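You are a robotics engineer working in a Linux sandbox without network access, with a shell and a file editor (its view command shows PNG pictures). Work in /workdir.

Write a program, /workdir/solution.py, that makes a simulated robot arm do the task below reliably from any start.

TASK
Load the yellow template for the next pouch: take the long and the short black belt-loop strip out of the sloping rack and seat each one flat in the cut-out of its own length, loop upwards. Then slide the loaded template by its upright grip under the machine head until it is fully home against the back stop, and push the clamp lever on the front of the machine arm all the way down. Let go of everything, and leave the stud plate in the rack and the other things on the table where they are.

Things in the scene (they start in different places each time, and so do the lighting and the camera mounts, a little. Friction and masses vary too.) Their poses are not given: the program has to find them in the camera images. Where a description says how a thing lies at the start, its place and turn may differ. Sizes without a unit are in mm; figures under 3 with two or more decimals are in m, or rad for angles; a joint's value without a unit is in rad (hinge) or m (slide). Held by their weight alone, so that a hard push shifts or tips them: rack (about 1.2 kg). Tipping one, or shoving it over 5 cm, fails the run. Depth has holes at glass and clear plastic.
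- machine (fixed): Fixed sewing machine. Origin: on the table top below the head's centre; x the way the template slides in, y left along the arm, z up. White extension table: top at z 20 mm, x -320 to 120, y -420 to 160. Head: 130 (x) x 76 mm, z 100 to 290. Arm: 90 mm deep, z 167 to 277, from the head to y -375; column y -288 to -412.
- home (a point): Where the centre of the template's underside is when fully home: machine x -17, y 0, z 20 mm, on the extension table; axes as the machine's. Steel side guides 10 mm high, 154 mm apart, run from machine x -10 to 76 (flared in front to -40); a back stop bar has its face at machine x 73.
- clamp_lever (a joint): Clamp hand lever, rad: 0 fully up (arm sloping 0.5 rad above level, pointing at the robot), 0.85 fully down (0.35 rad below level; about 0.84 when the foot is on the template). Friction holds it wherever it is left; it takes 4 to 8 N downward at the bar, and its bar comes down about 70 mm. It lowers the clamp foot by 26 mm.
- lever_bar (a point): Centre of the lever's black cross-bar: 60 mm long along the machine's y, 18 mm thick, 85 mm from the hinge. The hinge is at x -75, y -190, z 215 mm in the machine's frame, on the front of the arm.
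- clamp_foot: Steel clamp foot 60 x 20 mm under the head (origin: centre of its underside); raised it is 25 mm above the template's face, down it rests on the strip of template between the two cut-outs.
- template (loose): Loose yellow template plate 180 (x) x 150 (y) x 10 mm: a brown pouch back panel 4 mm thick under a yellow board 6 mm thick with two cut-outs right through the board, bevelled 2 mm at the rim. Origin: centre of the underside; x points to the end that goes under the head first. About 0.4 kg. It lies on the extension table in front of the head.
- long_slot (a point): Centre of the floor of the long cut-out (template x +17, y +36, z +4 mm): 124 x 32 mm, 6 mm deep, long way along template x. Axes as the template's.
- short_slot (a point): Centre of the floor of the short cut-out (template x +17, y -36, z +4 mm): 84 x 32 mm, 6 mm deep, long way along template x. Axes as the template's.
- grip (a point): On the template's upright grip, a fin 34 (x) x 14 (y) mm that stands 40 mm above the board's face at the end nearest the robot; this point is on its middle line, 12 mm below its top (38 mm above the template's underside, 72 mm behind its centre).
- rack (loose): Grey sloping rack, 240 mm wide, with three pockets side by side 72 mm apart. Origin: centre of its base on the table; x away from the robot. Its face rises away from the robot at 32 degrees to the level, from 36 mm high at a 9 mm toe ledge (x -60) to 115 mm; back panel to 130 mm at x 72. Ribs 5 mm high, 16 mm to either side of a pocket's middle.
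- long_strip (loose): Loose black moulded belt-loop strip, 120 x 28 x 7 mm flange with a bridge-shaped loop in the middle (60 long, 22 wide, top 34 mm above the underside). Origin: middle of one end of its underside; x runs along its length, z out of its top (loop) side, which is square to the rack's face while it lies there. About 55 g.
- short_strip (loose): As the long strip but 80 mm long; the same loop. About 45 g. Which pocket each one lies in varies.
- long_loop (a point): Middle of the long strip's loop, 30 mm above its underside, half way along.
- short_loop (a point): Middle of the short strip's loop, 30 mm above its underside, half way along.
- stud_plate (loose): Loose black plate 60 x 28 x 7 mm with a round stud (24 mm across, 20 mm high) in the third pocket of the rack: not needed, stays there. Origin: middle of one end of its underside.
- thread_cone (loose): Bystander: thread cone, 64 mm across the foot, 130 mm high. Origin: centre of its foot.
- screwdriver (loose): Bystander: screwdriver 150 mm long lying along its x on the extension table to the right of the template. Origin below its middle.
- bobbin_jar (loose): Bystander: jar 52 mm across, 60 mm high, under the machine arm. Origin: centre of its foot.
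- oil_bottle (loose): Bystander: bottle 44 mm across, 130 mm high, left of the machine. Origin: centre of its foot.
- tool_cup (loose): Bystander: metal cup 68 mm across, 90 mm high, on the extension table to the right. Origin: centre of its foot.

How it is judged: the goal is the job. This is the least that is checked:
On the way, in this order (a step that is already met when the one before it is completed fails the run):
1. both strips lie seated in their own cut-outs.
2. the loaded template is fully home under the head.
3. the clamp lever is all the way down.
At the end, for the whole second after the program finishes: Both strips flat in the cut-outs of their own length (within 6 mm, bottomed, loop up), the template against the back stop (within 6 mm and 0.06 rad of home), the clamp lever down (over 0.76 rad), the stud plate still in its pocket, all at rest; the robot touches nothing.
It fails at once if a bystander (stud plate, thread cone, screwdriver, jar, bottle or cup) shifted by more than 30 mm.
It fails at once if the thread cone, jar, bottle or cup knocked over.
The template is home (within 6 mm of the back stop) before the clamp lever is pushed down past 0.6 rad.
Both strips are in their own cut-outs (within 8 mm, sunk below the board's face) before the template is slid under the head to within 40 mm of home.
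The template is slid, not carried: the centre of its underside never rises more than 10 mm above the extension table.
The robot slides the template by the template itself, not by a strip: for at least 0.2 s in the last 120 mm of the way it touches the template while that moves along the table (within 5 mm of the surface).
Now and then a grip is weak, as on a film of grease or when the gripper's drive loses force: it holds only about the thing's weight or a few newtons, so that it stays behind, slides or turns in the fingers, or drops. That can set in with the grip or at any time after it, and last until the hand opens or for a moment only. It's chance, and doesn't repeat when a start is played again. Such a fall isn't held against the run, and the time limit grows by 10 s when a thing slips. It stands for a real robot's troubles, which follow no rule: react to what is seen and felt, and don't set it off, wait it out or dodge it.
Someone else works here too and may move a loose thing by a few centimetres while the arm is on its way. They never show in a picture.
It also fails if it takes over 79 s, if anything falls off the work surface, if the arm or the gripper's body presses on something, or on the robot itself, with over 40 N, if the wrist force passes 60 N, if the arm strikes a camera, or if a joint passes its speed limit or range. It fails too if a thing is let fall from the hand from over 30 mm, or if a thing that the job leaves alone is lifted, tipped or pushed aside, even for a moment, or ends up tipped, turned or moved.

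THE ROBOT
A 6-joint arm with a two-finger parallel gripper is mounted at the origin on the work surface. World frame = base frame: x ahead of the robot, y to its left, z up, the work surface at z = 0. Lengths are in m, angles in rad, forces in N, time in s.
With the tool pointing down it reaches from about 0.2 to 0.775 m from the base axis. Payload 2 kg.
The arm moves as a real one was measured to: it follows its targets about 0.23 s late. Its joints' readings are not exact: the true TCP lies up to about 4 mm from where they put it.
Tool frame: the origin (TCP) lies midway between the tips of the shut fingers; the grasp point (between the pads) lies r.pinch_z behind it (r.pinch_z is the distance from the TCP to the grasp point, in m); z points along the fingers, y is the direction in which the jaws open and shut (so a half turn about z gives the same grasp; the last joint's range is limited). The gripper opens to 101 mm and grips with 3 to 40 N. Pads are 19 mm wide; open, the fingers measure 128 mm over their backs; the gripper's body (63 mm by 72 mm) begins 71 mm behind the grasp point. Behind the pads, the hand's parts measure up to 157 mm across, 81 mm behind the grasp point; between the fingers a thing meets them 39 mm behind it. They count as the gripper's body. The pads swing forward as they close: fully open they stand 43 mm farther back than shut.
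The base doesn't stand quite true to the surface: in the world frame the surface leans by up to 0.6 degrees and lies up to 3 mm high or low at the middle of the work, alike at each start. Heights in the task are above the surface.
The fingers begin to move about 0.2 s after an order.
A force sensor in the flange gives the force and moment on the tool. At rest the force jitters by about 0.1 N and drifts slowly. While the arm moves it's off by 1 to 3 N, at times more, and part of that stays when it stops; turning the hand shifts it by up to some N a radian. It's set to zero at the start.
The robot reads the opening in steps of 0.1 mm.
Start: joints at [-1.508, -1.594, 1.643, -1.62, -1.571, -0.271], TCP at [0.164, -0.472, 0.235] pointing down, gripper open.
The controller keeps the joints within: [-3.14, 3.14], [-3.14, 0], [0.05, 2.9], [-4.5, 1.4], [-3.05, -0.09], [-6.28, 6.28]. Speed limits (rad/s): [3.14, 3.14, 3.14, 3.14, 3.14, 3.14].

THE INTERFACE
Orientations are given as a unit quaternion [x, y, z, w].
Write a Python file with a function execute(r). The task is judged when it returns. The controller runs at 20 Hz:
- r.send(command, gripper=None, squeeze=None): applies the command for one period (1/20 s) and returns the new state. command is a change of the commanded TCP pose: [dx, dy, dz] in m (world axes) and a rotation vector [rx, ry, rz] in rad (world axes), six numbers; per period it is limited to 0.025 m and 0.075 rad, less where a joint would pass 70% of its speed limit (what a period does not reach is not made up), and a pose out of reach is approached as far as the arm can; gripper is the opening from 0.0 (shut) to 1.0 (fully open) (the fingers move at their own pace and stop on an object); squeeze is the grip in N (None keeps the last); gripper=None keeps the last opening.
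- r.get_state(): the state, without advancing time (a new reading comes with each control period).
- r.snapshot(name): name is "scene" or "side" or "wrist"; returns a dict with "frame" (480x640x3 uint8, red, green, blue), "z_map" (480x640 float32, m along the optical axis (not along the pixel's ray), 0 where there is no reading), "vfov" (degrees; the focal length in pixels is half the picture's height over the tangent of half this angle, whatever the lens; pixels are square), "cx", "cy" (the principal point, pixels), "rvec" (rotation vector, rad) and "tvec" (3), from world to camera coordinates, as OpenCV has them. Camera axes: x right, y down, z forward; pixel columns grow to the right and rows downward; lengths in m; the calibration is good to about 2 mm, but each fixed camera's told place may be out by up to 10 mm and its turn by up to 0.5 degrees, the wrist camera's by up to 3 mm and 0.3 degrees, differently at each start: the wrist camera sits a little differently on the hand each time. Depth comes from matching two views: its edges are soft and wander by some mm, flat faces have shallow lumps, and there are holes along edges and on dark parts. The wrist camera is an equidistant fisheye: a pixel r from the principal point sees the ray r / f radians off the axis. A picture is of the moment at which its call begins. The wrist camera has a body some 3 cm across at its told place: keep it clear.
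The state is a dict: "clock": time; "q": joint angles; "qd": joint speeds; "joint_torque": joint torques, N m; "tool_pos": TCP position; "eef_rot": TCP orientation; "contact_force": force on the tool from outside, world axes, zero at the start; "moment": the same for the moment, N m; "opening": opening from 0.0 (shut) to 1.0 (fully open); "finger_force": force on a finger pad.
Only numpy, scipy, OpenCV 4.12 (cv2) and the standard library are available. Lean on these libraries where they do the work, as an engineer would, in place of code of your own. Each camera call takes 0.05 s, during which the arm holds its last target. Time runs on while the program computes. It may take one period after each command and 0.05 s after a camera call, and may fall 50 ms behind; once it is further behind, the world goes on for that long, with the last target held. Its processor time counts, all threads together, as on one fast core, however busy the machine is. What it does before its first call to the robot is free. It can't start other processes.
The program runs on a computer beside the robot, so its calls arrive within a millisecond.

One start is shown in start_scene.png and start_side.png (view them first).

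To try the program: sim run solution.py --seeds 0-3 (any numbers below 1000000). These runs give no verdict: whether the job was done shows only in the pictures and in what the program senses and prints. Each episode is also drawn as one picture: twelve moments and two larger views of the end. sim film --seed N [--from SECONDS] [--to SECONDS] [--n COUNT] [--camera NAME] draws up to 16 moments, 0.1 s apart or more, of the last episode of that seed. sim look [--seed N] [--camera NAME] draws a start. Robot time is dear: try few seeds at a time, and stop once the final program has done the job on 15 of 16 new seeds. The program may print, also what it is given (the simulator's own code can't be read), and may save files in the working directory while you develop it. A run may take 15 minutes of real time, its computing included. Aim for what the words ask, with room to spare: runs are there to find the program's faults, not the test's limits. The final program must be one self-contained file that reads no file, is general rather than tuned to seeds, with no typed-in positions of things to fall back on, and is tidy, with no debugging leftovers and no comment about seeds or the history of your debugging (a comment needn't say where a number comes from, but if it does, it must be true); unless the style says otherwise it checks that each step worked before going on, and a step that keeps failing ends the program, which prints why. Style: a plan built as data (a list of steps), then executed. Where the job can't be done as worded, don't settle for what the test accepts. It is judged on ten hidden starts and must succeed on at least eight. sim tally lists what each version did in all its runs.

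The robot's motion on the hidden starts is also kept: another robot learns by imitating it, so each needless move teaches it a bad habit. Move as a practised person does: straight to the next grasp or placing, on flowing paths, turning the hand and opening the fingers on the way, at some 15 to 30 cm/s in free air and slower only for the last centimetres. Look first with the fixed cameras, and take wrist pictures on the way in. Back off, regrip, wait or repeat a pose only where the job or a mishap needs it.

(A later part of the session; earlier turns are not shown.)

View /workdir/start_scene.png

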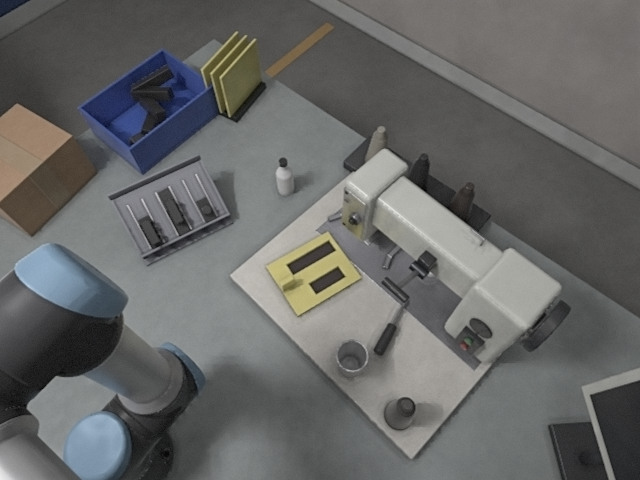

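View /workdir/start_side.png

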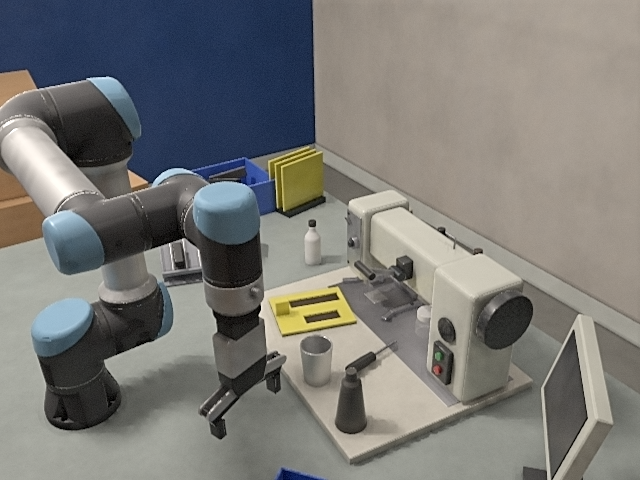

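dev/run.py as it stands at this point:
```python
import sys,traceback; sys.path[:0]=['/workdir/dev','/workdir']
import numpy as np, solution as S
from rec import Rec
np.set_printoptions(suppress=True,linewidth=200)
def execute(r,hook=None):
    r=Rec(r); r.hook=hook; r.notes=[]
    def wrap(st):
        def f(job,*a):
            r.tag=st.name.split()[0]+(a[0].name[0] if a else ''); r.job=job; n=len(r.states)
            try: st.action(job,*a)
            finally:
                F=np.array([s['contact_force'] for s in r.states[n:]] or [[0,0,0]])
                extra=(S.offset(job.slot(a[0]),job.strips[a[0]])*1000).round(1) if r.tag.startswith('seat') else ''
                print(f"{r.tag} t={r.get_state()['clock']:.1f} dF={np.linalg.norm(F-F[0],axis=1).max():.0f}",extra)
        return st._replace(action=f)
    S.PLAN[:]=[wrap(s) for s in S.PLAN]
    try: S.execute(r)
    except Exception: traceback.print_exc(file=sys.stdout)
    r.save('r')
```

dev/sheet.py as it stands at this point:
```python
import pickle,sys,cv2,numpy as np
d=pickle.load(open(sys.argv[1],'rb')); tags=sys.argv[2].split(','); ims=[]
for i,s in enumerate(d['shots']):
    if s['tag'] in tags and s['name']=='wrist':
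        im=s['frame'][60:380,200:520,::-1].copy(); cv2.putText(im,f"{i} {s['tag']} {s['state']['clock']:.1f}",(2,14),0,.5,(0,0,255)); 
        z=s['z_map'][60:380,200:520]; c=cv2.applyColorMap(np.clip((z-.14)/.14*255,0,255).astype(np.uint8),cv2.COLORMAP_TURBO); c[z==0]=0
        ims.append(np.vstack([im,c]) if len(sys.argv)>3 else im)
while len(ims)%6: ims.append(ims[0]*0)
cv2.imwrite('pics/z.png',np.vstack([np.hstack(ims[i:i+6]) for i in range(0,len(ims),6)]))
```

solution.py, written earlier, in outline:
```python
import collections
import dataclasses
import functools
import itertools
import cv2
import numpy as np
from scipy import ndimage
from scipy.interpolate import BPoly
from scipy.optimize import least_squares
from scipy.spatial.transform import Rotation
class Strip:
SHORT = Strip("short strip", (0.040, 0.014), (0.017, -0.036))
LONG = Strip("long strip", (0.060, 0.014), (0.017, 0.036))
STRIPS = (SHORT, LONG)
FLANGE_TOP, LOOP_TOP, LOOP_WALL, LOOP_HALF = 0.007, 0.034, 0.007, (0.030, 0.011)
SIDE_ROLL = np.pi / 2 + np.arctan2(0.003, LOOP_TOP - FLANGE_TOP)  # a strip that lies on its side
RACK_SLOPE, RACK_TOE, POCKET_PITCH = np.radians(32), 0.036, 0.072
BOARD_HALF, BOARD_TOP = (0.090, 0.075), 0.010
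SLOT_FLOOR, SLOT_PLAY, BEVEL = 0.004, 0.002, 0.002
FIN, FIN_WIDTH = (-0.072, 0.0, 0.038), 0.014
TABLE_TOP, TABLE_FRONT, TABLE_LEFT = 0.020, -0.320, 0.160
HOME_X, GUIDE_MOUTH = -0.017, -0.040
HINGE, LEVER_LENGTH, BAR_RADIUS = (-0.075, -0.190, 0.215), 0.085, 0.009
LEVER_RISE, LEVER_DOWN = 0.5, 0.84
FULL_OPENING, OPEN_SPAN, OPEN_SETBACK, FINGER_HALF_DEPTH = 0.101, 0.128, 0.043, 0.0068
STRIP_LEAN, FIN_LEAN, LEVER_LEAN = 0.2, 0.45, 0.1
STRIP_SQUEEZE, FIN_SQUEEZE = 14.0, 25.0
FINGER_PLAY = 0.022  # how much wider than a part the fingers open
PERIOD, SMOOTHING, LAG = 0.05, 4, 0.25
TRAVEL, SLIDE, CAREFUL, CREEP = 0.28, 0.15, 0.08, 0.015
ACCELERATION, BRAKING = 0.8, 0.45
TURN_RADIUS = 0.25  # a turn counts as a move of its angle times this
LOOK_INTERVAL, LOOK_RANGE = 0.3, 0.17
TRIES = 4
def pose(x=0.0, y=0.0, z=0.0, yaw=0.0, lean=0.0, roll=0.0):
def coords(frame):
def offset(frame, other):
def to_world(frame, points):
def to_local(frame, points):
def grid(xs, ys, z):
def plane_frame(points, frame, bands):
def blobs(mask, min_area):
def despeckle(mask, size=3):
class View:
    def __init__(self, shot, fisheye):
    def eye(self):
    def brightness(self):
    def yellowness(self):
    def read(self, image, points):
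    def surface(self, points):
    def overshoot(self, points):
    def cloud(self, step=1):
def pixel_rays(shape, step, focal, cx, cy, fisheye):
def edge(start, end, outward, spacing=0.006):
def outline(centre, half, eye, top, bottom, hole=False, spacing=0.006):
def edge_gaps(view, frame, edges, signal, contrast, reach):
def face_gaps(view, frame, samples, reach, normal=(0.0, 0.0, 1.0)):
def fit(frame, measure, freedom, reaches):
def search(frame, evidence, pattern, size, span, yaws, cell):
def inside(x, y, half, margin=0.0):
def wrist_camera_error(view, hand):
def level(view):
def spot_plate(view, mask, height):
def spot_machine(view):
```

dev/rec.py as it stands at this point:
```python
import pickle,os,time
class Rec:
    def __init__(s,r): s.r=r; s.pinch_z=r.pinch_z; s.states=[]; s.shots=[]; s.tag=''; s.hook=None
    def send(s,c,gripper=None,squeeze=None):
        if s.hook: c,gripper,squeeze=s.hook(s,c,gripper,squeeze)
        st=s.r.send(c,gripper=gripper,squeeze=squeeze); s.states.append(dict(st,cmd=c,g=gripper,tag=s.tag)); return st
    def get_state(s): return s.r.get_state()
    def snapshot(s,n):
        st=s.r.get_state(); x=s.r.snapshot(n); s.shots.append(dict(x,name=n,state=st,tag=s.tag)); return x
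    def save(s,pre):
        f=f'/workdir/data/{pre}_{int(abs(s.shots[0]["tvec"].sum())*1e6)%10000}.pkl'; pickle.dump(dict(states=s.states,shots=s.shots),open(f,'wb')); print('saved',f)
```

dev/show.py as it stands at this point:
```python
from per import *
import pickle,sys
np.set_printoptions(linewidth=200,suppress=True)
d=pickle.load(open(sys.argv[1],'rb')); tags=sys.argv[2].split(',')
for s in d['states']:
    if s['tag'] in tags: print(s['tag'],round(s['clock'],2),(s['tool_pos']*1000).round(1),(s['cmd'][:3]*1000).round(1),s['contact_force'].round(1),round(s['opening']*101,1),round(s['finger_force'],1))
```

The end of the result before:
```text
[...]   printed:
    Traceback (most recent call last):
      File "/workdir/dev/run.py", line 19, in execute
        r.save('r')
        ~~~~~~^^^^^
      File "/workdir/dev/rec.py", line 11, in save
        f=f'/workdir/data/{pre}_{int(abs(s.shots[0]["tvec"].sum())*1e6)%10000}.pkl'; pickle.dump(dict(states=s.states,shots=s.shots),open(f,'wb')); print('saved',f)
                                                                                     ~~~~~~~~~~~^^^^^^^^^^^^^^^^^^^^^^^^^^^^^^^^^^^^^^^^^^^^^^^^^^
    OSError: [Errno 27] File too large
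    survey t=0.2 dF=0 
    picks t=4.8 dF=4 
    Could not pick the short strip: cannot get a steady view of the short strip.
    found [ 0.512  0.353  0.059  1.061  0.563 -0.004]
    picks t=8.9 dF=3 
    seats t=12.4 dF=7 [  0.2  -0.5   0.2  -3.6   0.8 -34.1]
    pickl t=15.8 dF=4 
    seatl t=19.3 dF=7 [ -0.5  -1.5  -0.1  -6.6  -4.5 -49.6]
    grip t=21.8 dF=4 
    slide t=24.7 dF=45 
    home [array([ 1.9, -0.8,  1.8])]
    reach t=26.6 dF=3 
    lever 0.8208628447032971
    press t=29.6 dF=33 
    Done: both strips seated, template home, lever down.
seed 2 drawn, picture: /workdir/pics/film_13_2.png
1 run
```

```bash
cd /workdir; python3 - <<'E'
s=open('dev/rec.py').read()
s=s[:s.index('    def save')]+'''    def save(s,pre):
        d=f'/workdir/data/{pre}{int(s.shots[1]["vfov"]*1e6+s.shots[1]["tvec"].sum()*1e6)%10000}'; os.makedirs(d,exist_ok=True)
        for f in os.listdir(d): os.remove(d+'/'+f)
        pickle.dump(s.states,open(d+'/states.pkl','wb'))
        for i,x in enumerate(s.shots): pickle.dump(x,open(d+f'/{i:03d}.pkl','wb'))
        print('saved',d)
def load(d):
    d='/workdir/data/'+d
    return dict(states=pickle.load(open(d+'/states.pkl','rb')),shots=[pickle.load(open(d+'/'+f,'rb')) for f in sorted(os.listdir(d)) if f[0].isdigit()])
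'''
open('dev/rec.py','w').write(s)
for f in ('show','sheet'):
    s=open(f'dev/{f}.py').read().replace("d=pickle.load(open(sys.argv[1],'rb'))","from rec import load; d=load(sys.argv[1])"); open(f'dev/{f}.py','w').write(s)
E
rm data/r_*; df -h . | tail -1; sim run dev/run.py --seeds 2-2
```

View /workdir/pics/film_13_2.png

```text
/dev/vda        252G  2.0G   80G   3% /
seed 2: ran (31.22 s, 0.47 s of it while the program computed)
  peaks (forces smoothed over 0.04 s; joint_speed as a share of its limit): {'wrist_N': 45.44, 'joint_speed': 0.42}
  printed:
    survey t=0.1 dF=0 
    picks t=4.8 dF=3 
    Could not pick the short strip: cannot get a steady view of the short strip.
    found [ 0.512  0.353  0.059  1.067  0.558 -0.018]
    picks t=8.8 dF=3 
    seats t=12.3 dF=7 [ -0.1  -1.2   0.1  -6.1  -1.9 -52.4]
    pickl t=15.7 dF=3 
    seatl t=19.1 dF=7 [ -0.3  -0.5  -0.1 -13.9  -0.7 -12.7]
    grip t=21.6 dF=4 
    slide t=24.6 dF=46 
    home [array([ 1.6, -1.2,  1.6]), array([1.6, 0.5, 1.8])]
    reach t=26.9 dF=3 
    lever 0.8305897943714861
    press t=29.9 dF=28 
    Done: both strips seated, template home, lever down.
    saved /workdir/data/r6068
seed 2 drawn, picture: /workdir/pics/film_14_2.png
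1 run
```

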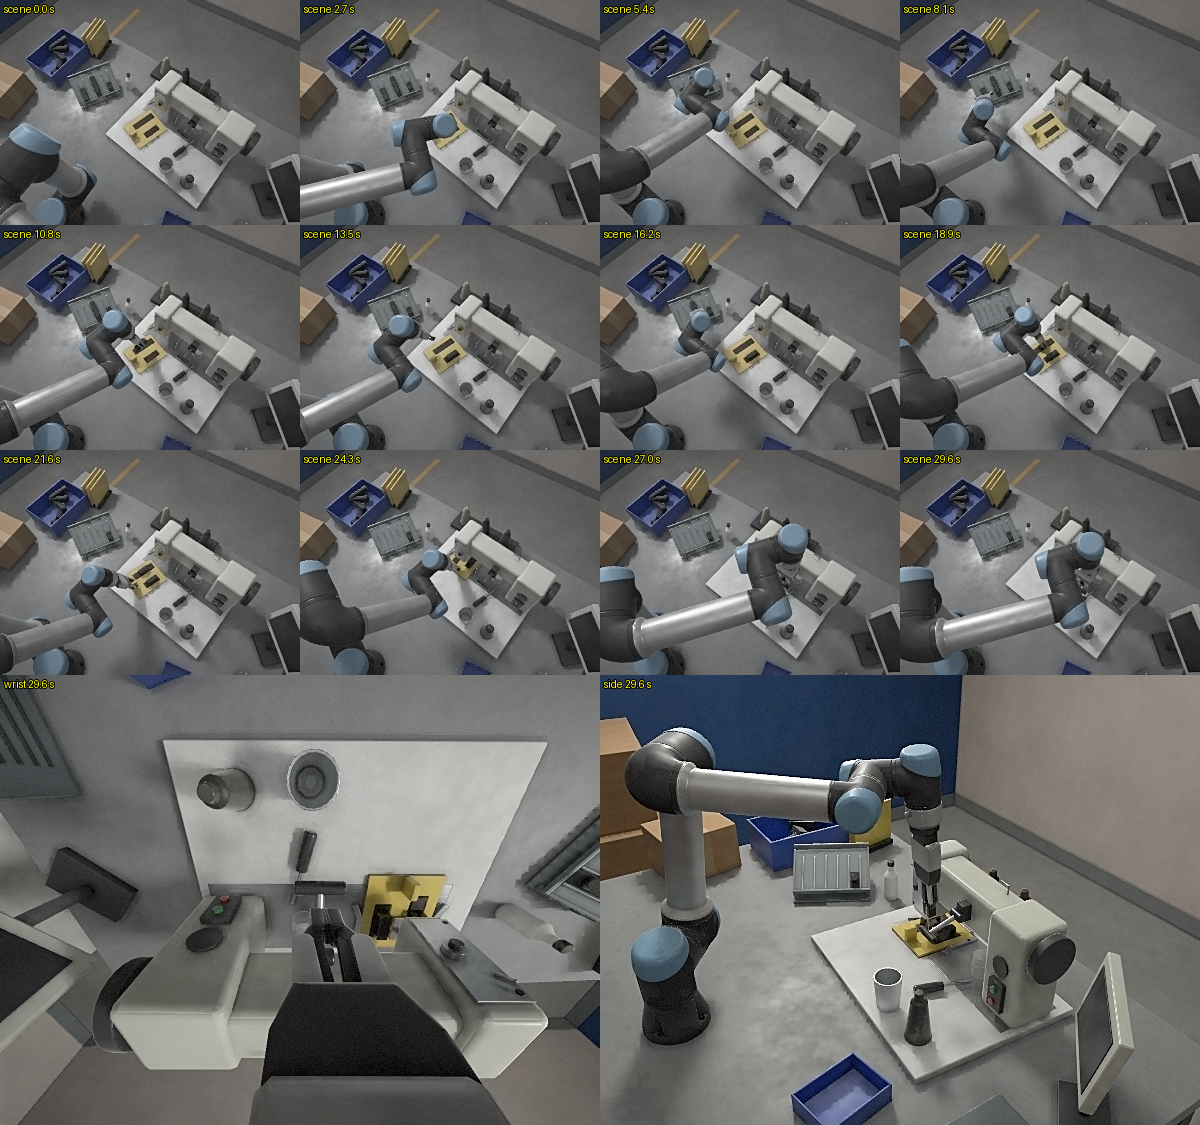

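```bash
cd /workdir; python3 dev/show.py r6068 slide,press; python3 dev/sheet.py r6068 picks,pickl,grip,slide,reach
cat > dev/rp.py <<'E'
import sys; sys.path.insert(0,'/workdir')
from solution import *
from rec import load
import time
np.set_printoptions(linewidth=200,suppress=True)
def c(T): return None if T is None else (coords(T)*1000).round(1)
class Fake:
    def __init__(s,d): s.d=d; s.i=0; s.pinch_z=.015
    def get_state(s): return s.d['shots'][s.i]['state']
    def snapshot(s,n): s.i+=1; return s.d['shots'][s.i-1]
def start(n):
    d=load(n); f=Fake(d); j=Job(f); j.survey(); return d,f,j
E
cat > dev/t5.py <<'E'
from rp import *
d,f,j=start(sys.argv[1]); print(c(j.rack_face),[c(x) for x in j.strips.values()])
while f.i<len(d['shots']):
    tag=d['shots'][f.i]['tag']; v,H=j.look()
    if tag[:4]=='pick':
        s=SHORT if tag[4]=='s' else LONG; face=find_rack_face(v,j.strips[s])
        if face is None: print(f.i-1,'noface'); continue
        p=face@pose(s.half[0],offset(face,j.strips[s])[1]); fr,sc=find_loop(v,p,(.01,.07),[0]); q,m=fit_strip(v,s,fr,[0.005, 0.003, 0.005, 0.002, 0.005, 0.002])
        print(f.i-1,tag,c(face),round(sc,2),round(m,2),(offset(p,q)*1000).round(1),c(q)[:3])
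    elif tag[:4] in('seat','grip','slid','reac'):
        m=find_machine(v,j.machine); t=find_template(v,H@pose(z=.015)@pose(lean=-.45)@pose(.072,0,-.038) if tag=='slide' else j.template,STRIPS)
        if m is not None: j.machine=m
        if t is not None: j.template=t
        print(f.i-1,tag,c(m),c(t),(offset(j.machine,j.template)*1000).round(1),(offset(H,j.template)*1000).round(1) if tag=='slide' else '')
E
python3 dev/t5.py r6068
```

View /workdir/pics/z.png

```text
slide 21.7 [491.2 -13.3  49.4] [-0.  -0.2  0. ] [-4.1  0.4  3.7] 13.3 24.4
slide 21.8 [491.2 -13.3  49.4] [-0.1 -0.7  0. ] [-4.   0.8  3.4] 13.3 24.4
slide 21.85 [491.2 -13.3  49.4] [-0.2 -1.4  0. ] [-3.   0.8  2.9] 13.3 24.3
slide 21.9 [491.2 -13.6  49.4] [-0.3 -2.3  0. ] [-2.5  0.7  2.8] 13.3 24.2
slide 21.95 [491.1 -14.1  49.4] [-0.4 -3.   0. ] [-2.2  0.8  2.4] 13.3 24.2
slide 22.0 [491.  -15.1  49.4] [-0.4 -3.4  0.1] [-1.8  1.1  2.3] 13.3 24.2
slide 22.1 [490.5 -18.5  49.4] [-0.3 -3.6  0.1] [-2.2  1.   3.3] 13.3 24.2
slide 22.15 [490.3 -20.4  49.4] [-0.1 -3.6  0.1] [-2.8  1.6  4.1] 13.3 24.3
slide 22.2 [490.  -22.6  49.4] [ 0.8 -3.7  0.1] [-2.8  1.7  3.5] 13.3 24.2
slide 22.25 [489.9 -25.1  49.4] [ 2.7 -3.4  0.1] [-3.3  0.5  3.1] 13.3 24.3
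slide 22.3 [490.  -27.9  49.4] [ 4.6 -2.7  0.1] [-3.3  1.5  3.5] 13.3 24.4
slide 22.4 [492.3 -33.8  49.5] [ 6.2 -2.   0.1] [-3.6 -0.2  3.7] 13.3 24.3
slide 22.45 [494.  -36.2  49.5] [ 7.3 -1.2  0.1] [-5.1  0.1  1.7] 13.3 24.2
slide 22.5 [496.6 -38.4  49.5] [ 7.4 -0.8  0.1] [-4.7 -0.1 -0.4] 13.3 24.0
slide 22.55 [500.3 -40.3  49.5] [ 7.4 -0.7  0.1] [-3.5 -0.3 -1.9] 13.3 23.8
slide 22.6 [505.  -41.9  49.6] [ 7.5 -0.6  0.1] [-3.3 -2.1 -3.2] 13.3 23.5
slide 22.7 [516.3 -44.4  49.8] [ 7.5 -0.6  0.1] [-2.3 -0.3 -2.4] 13.3 23.5
slide 22.75 [521.5 -45.2  49.8] [ 7.5 -0.6  0.1] [-4.  -0.7 -3.3] 13.3 23.5
slide 22.8 [526.9 -46.   49.9] [ 7.5 -0.6  0.1] [-4.1 -1.  -3.2] 13.3 23.5
slide 22.85 [532.8 -46.6  50. ] [ 7.6 -0.5  0.1] [-3.7 -0.3 -4.3] 13.3 23.5
slide 22.9 [539.2 -47.3  50.1] [ 7.5 -0.5  0.1] [-3.7 -1.3 -3.5] 13.3 23.5
slide 22.95 [545.9 -47.9  50.2] [ 7.5 -0.5  0.1] [-3.4 -0.2 -5.1] 13.3 23.5
slide 23.05 [559.5 -49.   50.3] [ 7.5 -0.5  0.1] [-3.  -0.6 -4.9] 13.3 23.5
slide 23.1 [565.4 -49.4  50.3] [ 7.5 -0.5  0.1] [-3.1 -0.8 -3.8] 13.3 23.4
slide 23.15 [571.2 -49.8  50.3] [ 7.5 -0.5  0.1] [-3.5 -0.9 -2.7] 13.3 23.4
slide 23.2 [577.4 -50.3  50.4] [ 7.1 -0.5  0.1] [-2.4 -0.2 -3.6] 13.3 23.4
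slide 23.25 [583.9 -50.7  50.4] [ 6.4 -0.4  0.1] [-2.4 -0.6 -4.2] 13.3 23.4
slide 23.35 [596.9 -51.7  50.6] [ 5.4 -0.4  0.1] [-1.4 -0.3 -3.3] 13.3 23.4
slide 23.4 [602.3 -52.   50.6] [ 4.  -0.3  0. ] [-2.4  0.7 -3.8] 13.3 23.4
slide 23.45 [607.2 -52.3  50.6] [ 2.6 -0.2  0. ] [-2.3 -0.6 -2.9] 13.3 23.4
slide 23.5 [611.8 -52.6  50.6] [ 1.6 -0.1  0. ] [-2.8 -0.7 -2.9] 13.3 23.4
slide 23.55 [615.9 -52.9  50.6] [ 1.  -0.1  0. ] [-2.  -0.7 -4. ] 13.3 23.4
slide 23.6 [619.3 -53.1  50.6] [ 0.7 -0.1  0. ] [-1.9 -0.5 -3.2] 13.3 23.4
slide 23.65 [622.1 -53.2  50.6] [ 0.7 -0.1  0. ] [-1.7 -0.1 -3.7] 13.3 23.4
slide 23.7 [624.2 -53.4  50.6] [ 0.7 -0.1  0. ] [-2.2 -0.4 -3.2] 13.3 23.4
slide 23.75 [626.  -53.5  50.7] [ 0.7 -0.1  0. ] [-1.9  0.  -3.1] 13.3 23.4
slide 23.8 [627.4 -53.6  50.6] [ 0.7 -0.1  0. ] [-2.5 -0.7 -2.8] 13.3 23.4
slide 23.85 [628.6 -53.6  50.6] [ 0.7 -0.1  0. ] [-2.5 -1.  -3.2] 13.3 23.4
slide 23.9 [629.6 -53.7  50.6] [ 0.7 -0.1  0. ] [-3.1 -0.4 -3. ] 13.3 23.4
slide 23.95 [630.6 -53.7  50.6] [ 0.7 -0.1  0. ] [-3.  -0.5 -3.4] 13.3 23.4
slide 24.0 [631.5 -53.8  50.6] [ 0.7 -0.1  0. ] [-2.9 -0.6 -3.7] 13.3 23.4
slide 24.05 [632.3 -53.9  50.7] [ 0.7 -0.1  0. ] [-2.7 -0.6 -3.7] 13.3 23.4
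slide 24.1 [633.1 -53.9  50.7] [ 0.7 -0.1  0. ] [-2.6 -0.5 -3.7] 13.3 23.4
slide 24.15 [633.9 -54.   50.7] [ 0.7 -0.1  0. ] [-2.6 -0.2 -3.6] 13.3 23.4
slide 24.2 [634.5 -54.   50.6] [ 0.7 -0.1  0. ] [-14.9   0.7   0.2] 13.3 24.5
slide 24.25 [634.6 -54.   50.2] [-3.9  0.3 -0.7] [-41.8   4.5  21.6] 13.3 29.0
slide 24.3 [634.6 -54.   50.2] [0. 0. 0.] [-45.9   4.7  23.7] 13.3 29.7
slide 24.35 [634.5 -54.   50.2] [0. 0. 0.] [-34.2   2.4  15.6] 13.3 28.0
slide 24.4 [634.5 -54.1  50.2] [0. 0. 0.] [-24.4   1.1   9.2] 13.3 26.5
slide 24.45 [635.1 -54.   50.7] [0. 0. 0.] [-2.2 -0.6  0.1] 18.4 0.0
slide 24.5 [635.1 -54.1  50.8] [0. 0. 0.] [-2.3 -0.6 -0.1] 24.7 0.0
slide 24.55 [634.9 -54.   50.7] [0. 0. 0.] [-2.1 -0.4 -0.1] 31.0 0.0
press 26.95 [ 552.6 -237.8  289.8] [-0.  -0.  -0.5] [-2.5 -0.6  0.1] -0.0 0.0
press 27.0 [ 552.8 -237.9  289.3] [-0.1 -0.  -1.5] [-2.7 -0.2 -0.2] -0.0 0.0
press 27.05 [ 553.  -237.9  288.8] [-0.1 -0.1 -2.5] [-2.2 -0.2  0.2] -0.0 0.0
press 27.1 [ 553.1 -238.   288.1] [-0.2 -0.1 -3.5] [-2.1  0.1  0.2] -0.0 0.0
press 27.15 [ 553.1 -238.   286.9] [-0.2 -0.1 -3.4] [-2.  -0.4 -0.1] -0.0 0.0
press 27.2 [ 553.1 -238.2  285.2] [-0.1 -0.1 -3.4] [-1.9 -0.6 -0.4] -0.0 0.0
press 27.25 [ 553.1 -238.2  283. ] [-0.4 -0.  -3.3] [-1.7 -0.2 -0.3] -0.0 0.0
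press 27.3 [ 553.  -238.2  280.4] [-0.7  0.  -3.2] [-2.  -0.3  0.2] -0.0 0.0
press 27.35 [ 552.8 -238.3  277.6] [-1.   0.1 -3.8] [-2.5  0.  -0.3] -0.0 0.0
press 27.4 [ 552.5 -238.3  274.6] [-1.4  0.1 -3.7] [-2.7 -0.3  0.6] -0.0 0.0
press 27.45 [ 552.  -238.3  271.4] [-1.4  0.1 -3.7] [-2.9 -0.5 -0.4] -0.0 0.0
press 27.5 [ 551.2 -238.3  268. ] [-1.2  0.1 -3.1] [-1.5 -0.4  0.1] -0.0 0.0
press 27.55 [ 550.3 -238.2  264.6] [-0.9  0.1 -3.1] [-4.3 -0.6  5.5] 0.0 2.9
press 27.6 [ 548.9 -238.2  261.4] [-0.7  0.  -3.2] [-11.9   0.8   8.7] 0.0 4.9
press 27.65 [ 547.6 -238.2  258.2] [-0.4  0.  -3.3] [-12.    0.6   7.6] 0.0 4.3
press 27.7 [ 546.8 -238.2  254.9] [-0.4  0.  -4. ] [-9.9  0.5  7.2] 0.0 3.8
press 27.75 [ 546.  -238.2  251.6] [-0.4  0.  -4. ] [-9.3  1.2  6.4] 0.0 3.4
press 27.8 [ 545.3 -238.2  248.1] [-0.4  0.  -3.3] [-7.7 -0.9  5.6] 0.0 3.1
press 27.85 [ 544.7 -238.1  244.5] [-0.1  0.  -3.3] [-9.  -0.8  5. ] 0.0 2.8
press 27.9 [ 544.2 -238.1  241. ] [ 0.1 -0.  -3.3] [-7.3 -0.   5.3] 0.0 2.6
press 27.95 [ 543.8 -238.1  237.5] [ 0.4 -0.  -3.3] [-7.   0.4  4.3] 0.0 2.4
press 28.0 [ 543.6 -238.   234. ] [ 0.6 -0.  -4. ] [-6.  -0.   3.7] 0.0 2.2
press 28.05 [ 543.5 -238.   230.6] [ 0.6 -0.  -3.9] [-7.1 -1.5  3.4] 0.0 2.1
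press 28.1 [ 543.7 -238.   227.1] [ 0.5 -0.  -3.5] [-6.6 -0.2  4.5] 0.0 2.0
press 28.15 [ 543.9 -238.   223.5] [ 0.4 -0.  -2.7] [-6.6 -0.8  3.4] 0.0 1.9
press 28.2 [ 544.2 -238.   219.9] [ 0.3 -0.  -1.8] [-6.1 -0.6  3.7] 0.0 1.8
press 28.25 [ 544.6 -238.   216.5] [ 0.3 -0.  -1.1] [-4.6 -1.1  2.8] 0.0 1.7
press 28.3 [ 544.9 -238.   213.6] [ 0.3 -0.  -0.7] [-5.8 -0.7  3.1] 0.0 1.6
press 28.35 [ 545.2 -238.1  211.1] [ 0.3 -0.  -0.7] [-5.4 -0.9  3.7] 0.0 1.5
press 28.4 [ 545.6 -238.1  209.1] [ 0.3 -0.  -0.7] [-4.6 -0.1  2.7] 0.0 1.5
press 28.45 [ 545.9 -238.1  207.5] [ 0.3 -0.  -0.7] [-4.7 -0.3  2.5] 0.0 1.4
press 28.5 [ 546.2 -238.1  206.2] [ 0.3 -0.  -0.7] [-4.7 -0.5  2.7] 0.0 1.4
press 28.55 [ 546.5 -238.1  205.1] [ 0.3 -0.  -0.7] [-5.  -0.6  3.1] 0.0 1.4
press 28.6 [ 546.7 -238.2  204.1] [ 0.3 -0.  -0.7] [-4.8 -0.6  2.5] 0.0 1.4
press 28.65 [ 547.  -238.2  203.2] [ 0.3 -0.  -0.7] [-4.4 -0.9  2.7] 0.0 1.4
press 28.7 [ 547.3 -238.2  202.4] [ 0.3 -0.  -0.7] [-4.4 -1.   2.9] 0.0 1.3
press 28.75 [ 547.6 -238.2  201.6] [ 0.3 -0.  -0.7] [-4.6 -0.3  2.6] 0.0 1.3
press 28.8 [ 547.8 -238.2  200.8] [ 0.3 -0.  -0.7] [-4.5 -0.7  2.9] 0.0 1.3
press 28.85 [ 548.1 -238.2  200.1] [ 0.3 -0.  -0.7] [-5.8 -0.   5.2] 0.0 2.6
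press 28.9 [ 548.3 -238.3  199.6] [ 0.3 -0.  -0.7] [-10.5   1.5  11.4] 0.0 5.9
press 28.95 [ 548.4 -238.3  199.2] [ 0.3 -0.  -0.7] [-13.9   2.7  16.5] 0.0 8.7
press 29.0 [ 548.6 -238.4  198.8] [-1.5 -0.2  4.3] [-17.3   3.8  21.4] 0.0 11.4
press 29.05 [ 548.6 -238.4  198.7] [0.  0.  1.5] [-18.2   4.4  22.8] 0.0 12.1
press 29.1 [ 548.5 -238.4  198.9] [0. 0. 3.] [-14.3   3.   15.2] 0.0 8.3
press 29.15 [ 548.3 -238.4  199.5] [0.  0.  4.9] [-11.2   1.7   7.9] 0.0 4.4
press 29.2 [ 548.5 -238.3  200.6] [0.  0.  6.3] [-2.3 -0.9  0.1] 0.0 0.0
press 29.25 [ 548.6 -238.3  202.8] [0. 0. 7.] [-2.1 -0.8 -0.3] -0.0 0.0
press 29.3 [ 548.5 -238.3  206.1] [0. 0. 7.] [-2.1 -1.1 -1.5] -0.0 0.0
press 29.35 [ 548.5 -238.3  210.5] [0.  0.  6.3] [-2.  -0.6 -0.2] -0.0 0.0
press 29.4 [ 548.5 -238.4  215.7] [0.  0.  5.3] [-1.6 -0.7 -0.2] -0.0 0.0
press 29.45 [ 548.6 -238.4  221.4] [0. 0. 4.] [-1.  -0.6 -0.1] -0.0 0.0
press 29.5 [ 548.6 -238.5  227. ] [0.  0.  2.5] [-0.7 -0.1  0.5] -0.0 0.0
press 29.55 [ 548.6 -238.5  232.2] [0.  0.  1.3] [-0.8 -0.   0.2] -0.0 0.0
press 29.6 [ 548.7 -238.5  236.8] [0.  0.  0.4] [-1.9 -1.2  0. ] -0.0 0.0
press 29.65 [ 548.6 -238.5  240.4] [0. 0. 0.] [-1.9 -1.   0.9] -0.0 0.0
press 29.7 [ 548.6 -238.5  243.2] [0. 0. 0.] [-2.1  0.1  0.1] -0.0 0.0
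press 29.75 [ 548.6 -238.5  245.2] [0. 0. 0.] [-2.7 -0.2 -0.2] -0.0 0.0
press 29.8 [ 548.5 -238.4  246.5] [0. 0. 0.] [-2.4 -0.7 -0.3] -0.0 0.0
[ 579.6  278.9   36.7 1122.   552.9   -0.5] [array([ 594.4,  309.6,   57.7, 1122. ,  552.9,   -0.5]), array([ 536.9,  356.2,   68.2, 1122. ,  552.9,   -0.5])]
2 picks [ 559.   284.1   40.1 1071.2  544.4   -3.8] 0.6 0.34 [10.4 19.4 -1.1 -0.5  9.7  1.4] [579.5 322.8  65.2]
3 picks [ 558.2  285.8   39.7 1063.3  553.8   -3.6] 0.68 0.85 [19.1 19.7 -0.6 -0.3  2.2 -1.8] [583.  329.8  70.3]
4 picks [ 557.8  285.8   39.8 1068.5  553.4   -3.6] 0.67 0.74 [ 19.7  19.6  -0.8  -1.2   9.8 -17. ] [583.3 330.2  70.5]
5 picks [ 558.2  286.3   39.7 1063.3  555.4   -3.8] 0.6 0.86 [19.3 20.  -0.4 -1.1  2.9 -0.8] [583.  330.5  70.6]
6 picks [ 558.3  286.2   39.9 1063.9  555.3   -3.4] 0.62 0.91 [19.5 20.2 -0.4 -0.4 10.2 -1.6] [583.  330.6  70.8]
7 picks [ 558.2  288.5   39.  1060.7  554.7   -6.1] 0.59 0.13 [  9.8  20.2  -0.6   1.2   4.3 -23.5] [580.  325.2  64.7]
8 picks [ 558.1  288.6   38.9 1060.7  554.8   -6.7] 0.59 0.11 [  8.6  20.1  -0.4   0.7   2.2 -24.4] [579.4 324.2  64.1]
9 picks [ 558.4  288.3   38.9 1061.3  555.2   -6.2] 0.6 0.24 [ 13.4  20.2  -0.5   0.6   7.9 -27.2] [581.4 327.8  66.6]
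10 picks [ 558.1  288.1   39.3 1061.9  555.2   -5.5] 0.64 0.19 [  8.5  19.9  -0.4  -1.    4.6 -46.9] [579.4 323.6  64.6]
11 picks [ 558.   287.3   39.5 1059.9  556.9   -3.9] 0.66 0.28 [ 0.9 21.1 -0.3  0.8  6.4  3. ] [574.8 317.9  60.8]
12 picks [ 557.9  286.7   39.6 1062.8  556.6   -3.9] 0.66 0.35 [ 2.7 22.6 -0.6 -0.1  2.1 22. ] [574.1 319.6  61.6]
13 seats None [ 552.5  -34.2   24.4 -322.8    4.2    5.3] [-157.7    4.3   23.5 -249.9    0.6    4.2] 
14 seats None [ 553.5  -34.4   24.6 -323.1    6.6    5. ] [-156.7    4.2   23.6 -250.2    3.     3.9] 
15 seats None [ 553.7  -34.    24.6 -320.6    9.8    4.8] [-156.6    4.6   23.6 -247.7    6.2    3.7] 
16 seats None [ 553.5  -33.8   24.7 -317.3   12.1    5.5] [-156.8    4.8   23.7 -244.4    8.6    4.4] 
17 pickl [ 558.   287.2   40.6 1056.3  559.5   -5.2] 0.36 0.19 [ -8.6 -51.6  -0.8  45.2  -6.1   1.5] [579.  325.8  67.2]
18 pickl [ 558.1  287.4   40.1 1061.   558.5   -4.2] 0.84 0.89 [ -0.1 -52.5  -0.4   1.8   2.7  -0.1] [583.3 331.7  71.4]
19 pickl [ 557.8  287.2   39.6 1060.8  558.    -4. ] 0.75 0.76 [ -0.  -52.2  -0.5   4.9  -3.5   0.5] [583.  331.7  70.9]
20 seatl None [ 551.6  -33.    23.7 -323.1    8.1    2.3] [-158.8    5.4   22.8 -250.3    4.6    1.2] 
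21 seatl None [ 552.5  -33.2   24.  -323.3    7.1    3.5] [-157.8    5.3   23.  -250.4    3.5    2.4] 
22 seatl None [ 553.1  -33.4   24.2 -322.7    7.4    7.1] [-157.3    5.1   23.2 -249.8    3.8    6. ] 
23 seatl None [ 553.2  -33.4   24.1 -322.1    7.7    3.8] [-157.2    5.2   23.2 -249.3    4.1    2.7] 
24 seatl None [ 553.1  -33.4   24.4 -319.6   12.7    2.9] [-157.2    5.2   23.4 -246.7    9.1    1.7] 
25 grip None [ 553.1  -33.4   24.3 -319.7   13.4    3. ] [-157.2    5.2   23.3 -246.8    9.8    1.9] 
26 grip None [ 553.1  -33.4   24.4 -320.1   13.6    4.4] [-157.2    5.1   23.4 -247.2   10.     3.2] 
27 grip None [ 553.2  -33.5   24.4 -320.8   15.3    2.8] [-157.2    5.1   23.4 -247.9   11.7    1.7] 
28 grip [716.5 -59.1   6.9 -71.5  12.7   1.4] [ 553.4  -33.8   24.7 -321.2    8.8    2.3] [-164.3   13.6   19.9 -249.7   -3.2   -2.2] 
29 grip [716.3 -59.2   7.6 -70.4  13.5   2.5] [ 553.7  -34.    25.3 -320.8   12.2    4.7] [-163.7   13.8   19.9 -250.4   -0.2   -1.1] 
30 grip [716.2 -59.1   7.6 -69.9  13.3   1. ] [ 553.5  -33.9   25.3 -320.8   11.1    3.2] [-163.8   13.8   19.9 -250.9   -1.6   -1. ] 
31 slide [716.  -59.4   7.7 -68.1  13.    1.2] [ 553.4  -34.1   25.5 -320.2   11.2    8.6] [-163.6   14.2   19.9 -252.1   -1.1    4.2] [  48.2   -0.2  -50.6    1.1 -449.9    5.9]
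32 slide [716.  -59.8   7.6 -69.5  12.9   1.2] [ 553.4  -34.8   25.6 -304.4   10.3    7. ] [-163.7   13.7   20.  -234.9   -2.     2.9] [  48.    -0.3  -50.4   -1.2 -450.7    3.3]
33 slide [715.9 -59.9   7.9 -69.3  13.2   1.8] [ 554.4  -41.    25.6 -196.9   13.2    7.4] [-162.1    7.8   19.9 -127.6    0.3    3.9] [  48.3   -0.2  -50.5    0.5 -446.5    5.7]
34 slide [716.  -59.9   7.9 -68.9  13.5   1.8] [570.2 -48.3  25.8 -94.4  12.    5.4] [-146.     1.6   19.9  -25.5   -1.5    3.3] [  48.1   -0.3  -50.3    0.5 -447.5    4.9]
35 slide None [610.9 -52.8  26.1 -72.2   5.8   4.9] [-105.1   -0.1   19.6   -3.3   -7.7    3.1] [  47.7   -0.3  -50.5   -0.8 -453.8    3.8]
36 slide None [649.  -55.5  26.4 -69.2   6.8   6.7] [-66.8  -0.2  19.4  -0.3  -6.6   4.9] [  47.8   -0.3  -50.5    0.3 -452.6    6.1]
37 reach None [701.5 -59.   26.7 -70.2   6.8   7.8] [-14.2  -0.   19.   -1.3  -6.6   6. ] 
38 reach None [702.  -58.9  26.2 -68.   12.4  12.3] [-13.7   0.1  18.5   0.9  -1.   10.6] 
39 reach None [702.4 -58.6  25.  -69.8  14.    1.5] [-13.4   0.4  17.2  -0.9   0.5  -0.3] 
40 reach [717.9 -58.1   5.4 -64.9  10.6   0.7] [702.3 -58.3  25.4 -62.9  10.   -0.4] [-15.4  -1.2  20.1   1.9  -0.6  -1.1] 
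41 reach [718.3 -59.4   6.2 -68.9  12.8  -0. ] [702.7 -57.7  25.5 -67.2  18.7  -2.2] [-15.4   0.6  19.6   1.6   5.9  -2.2]
```

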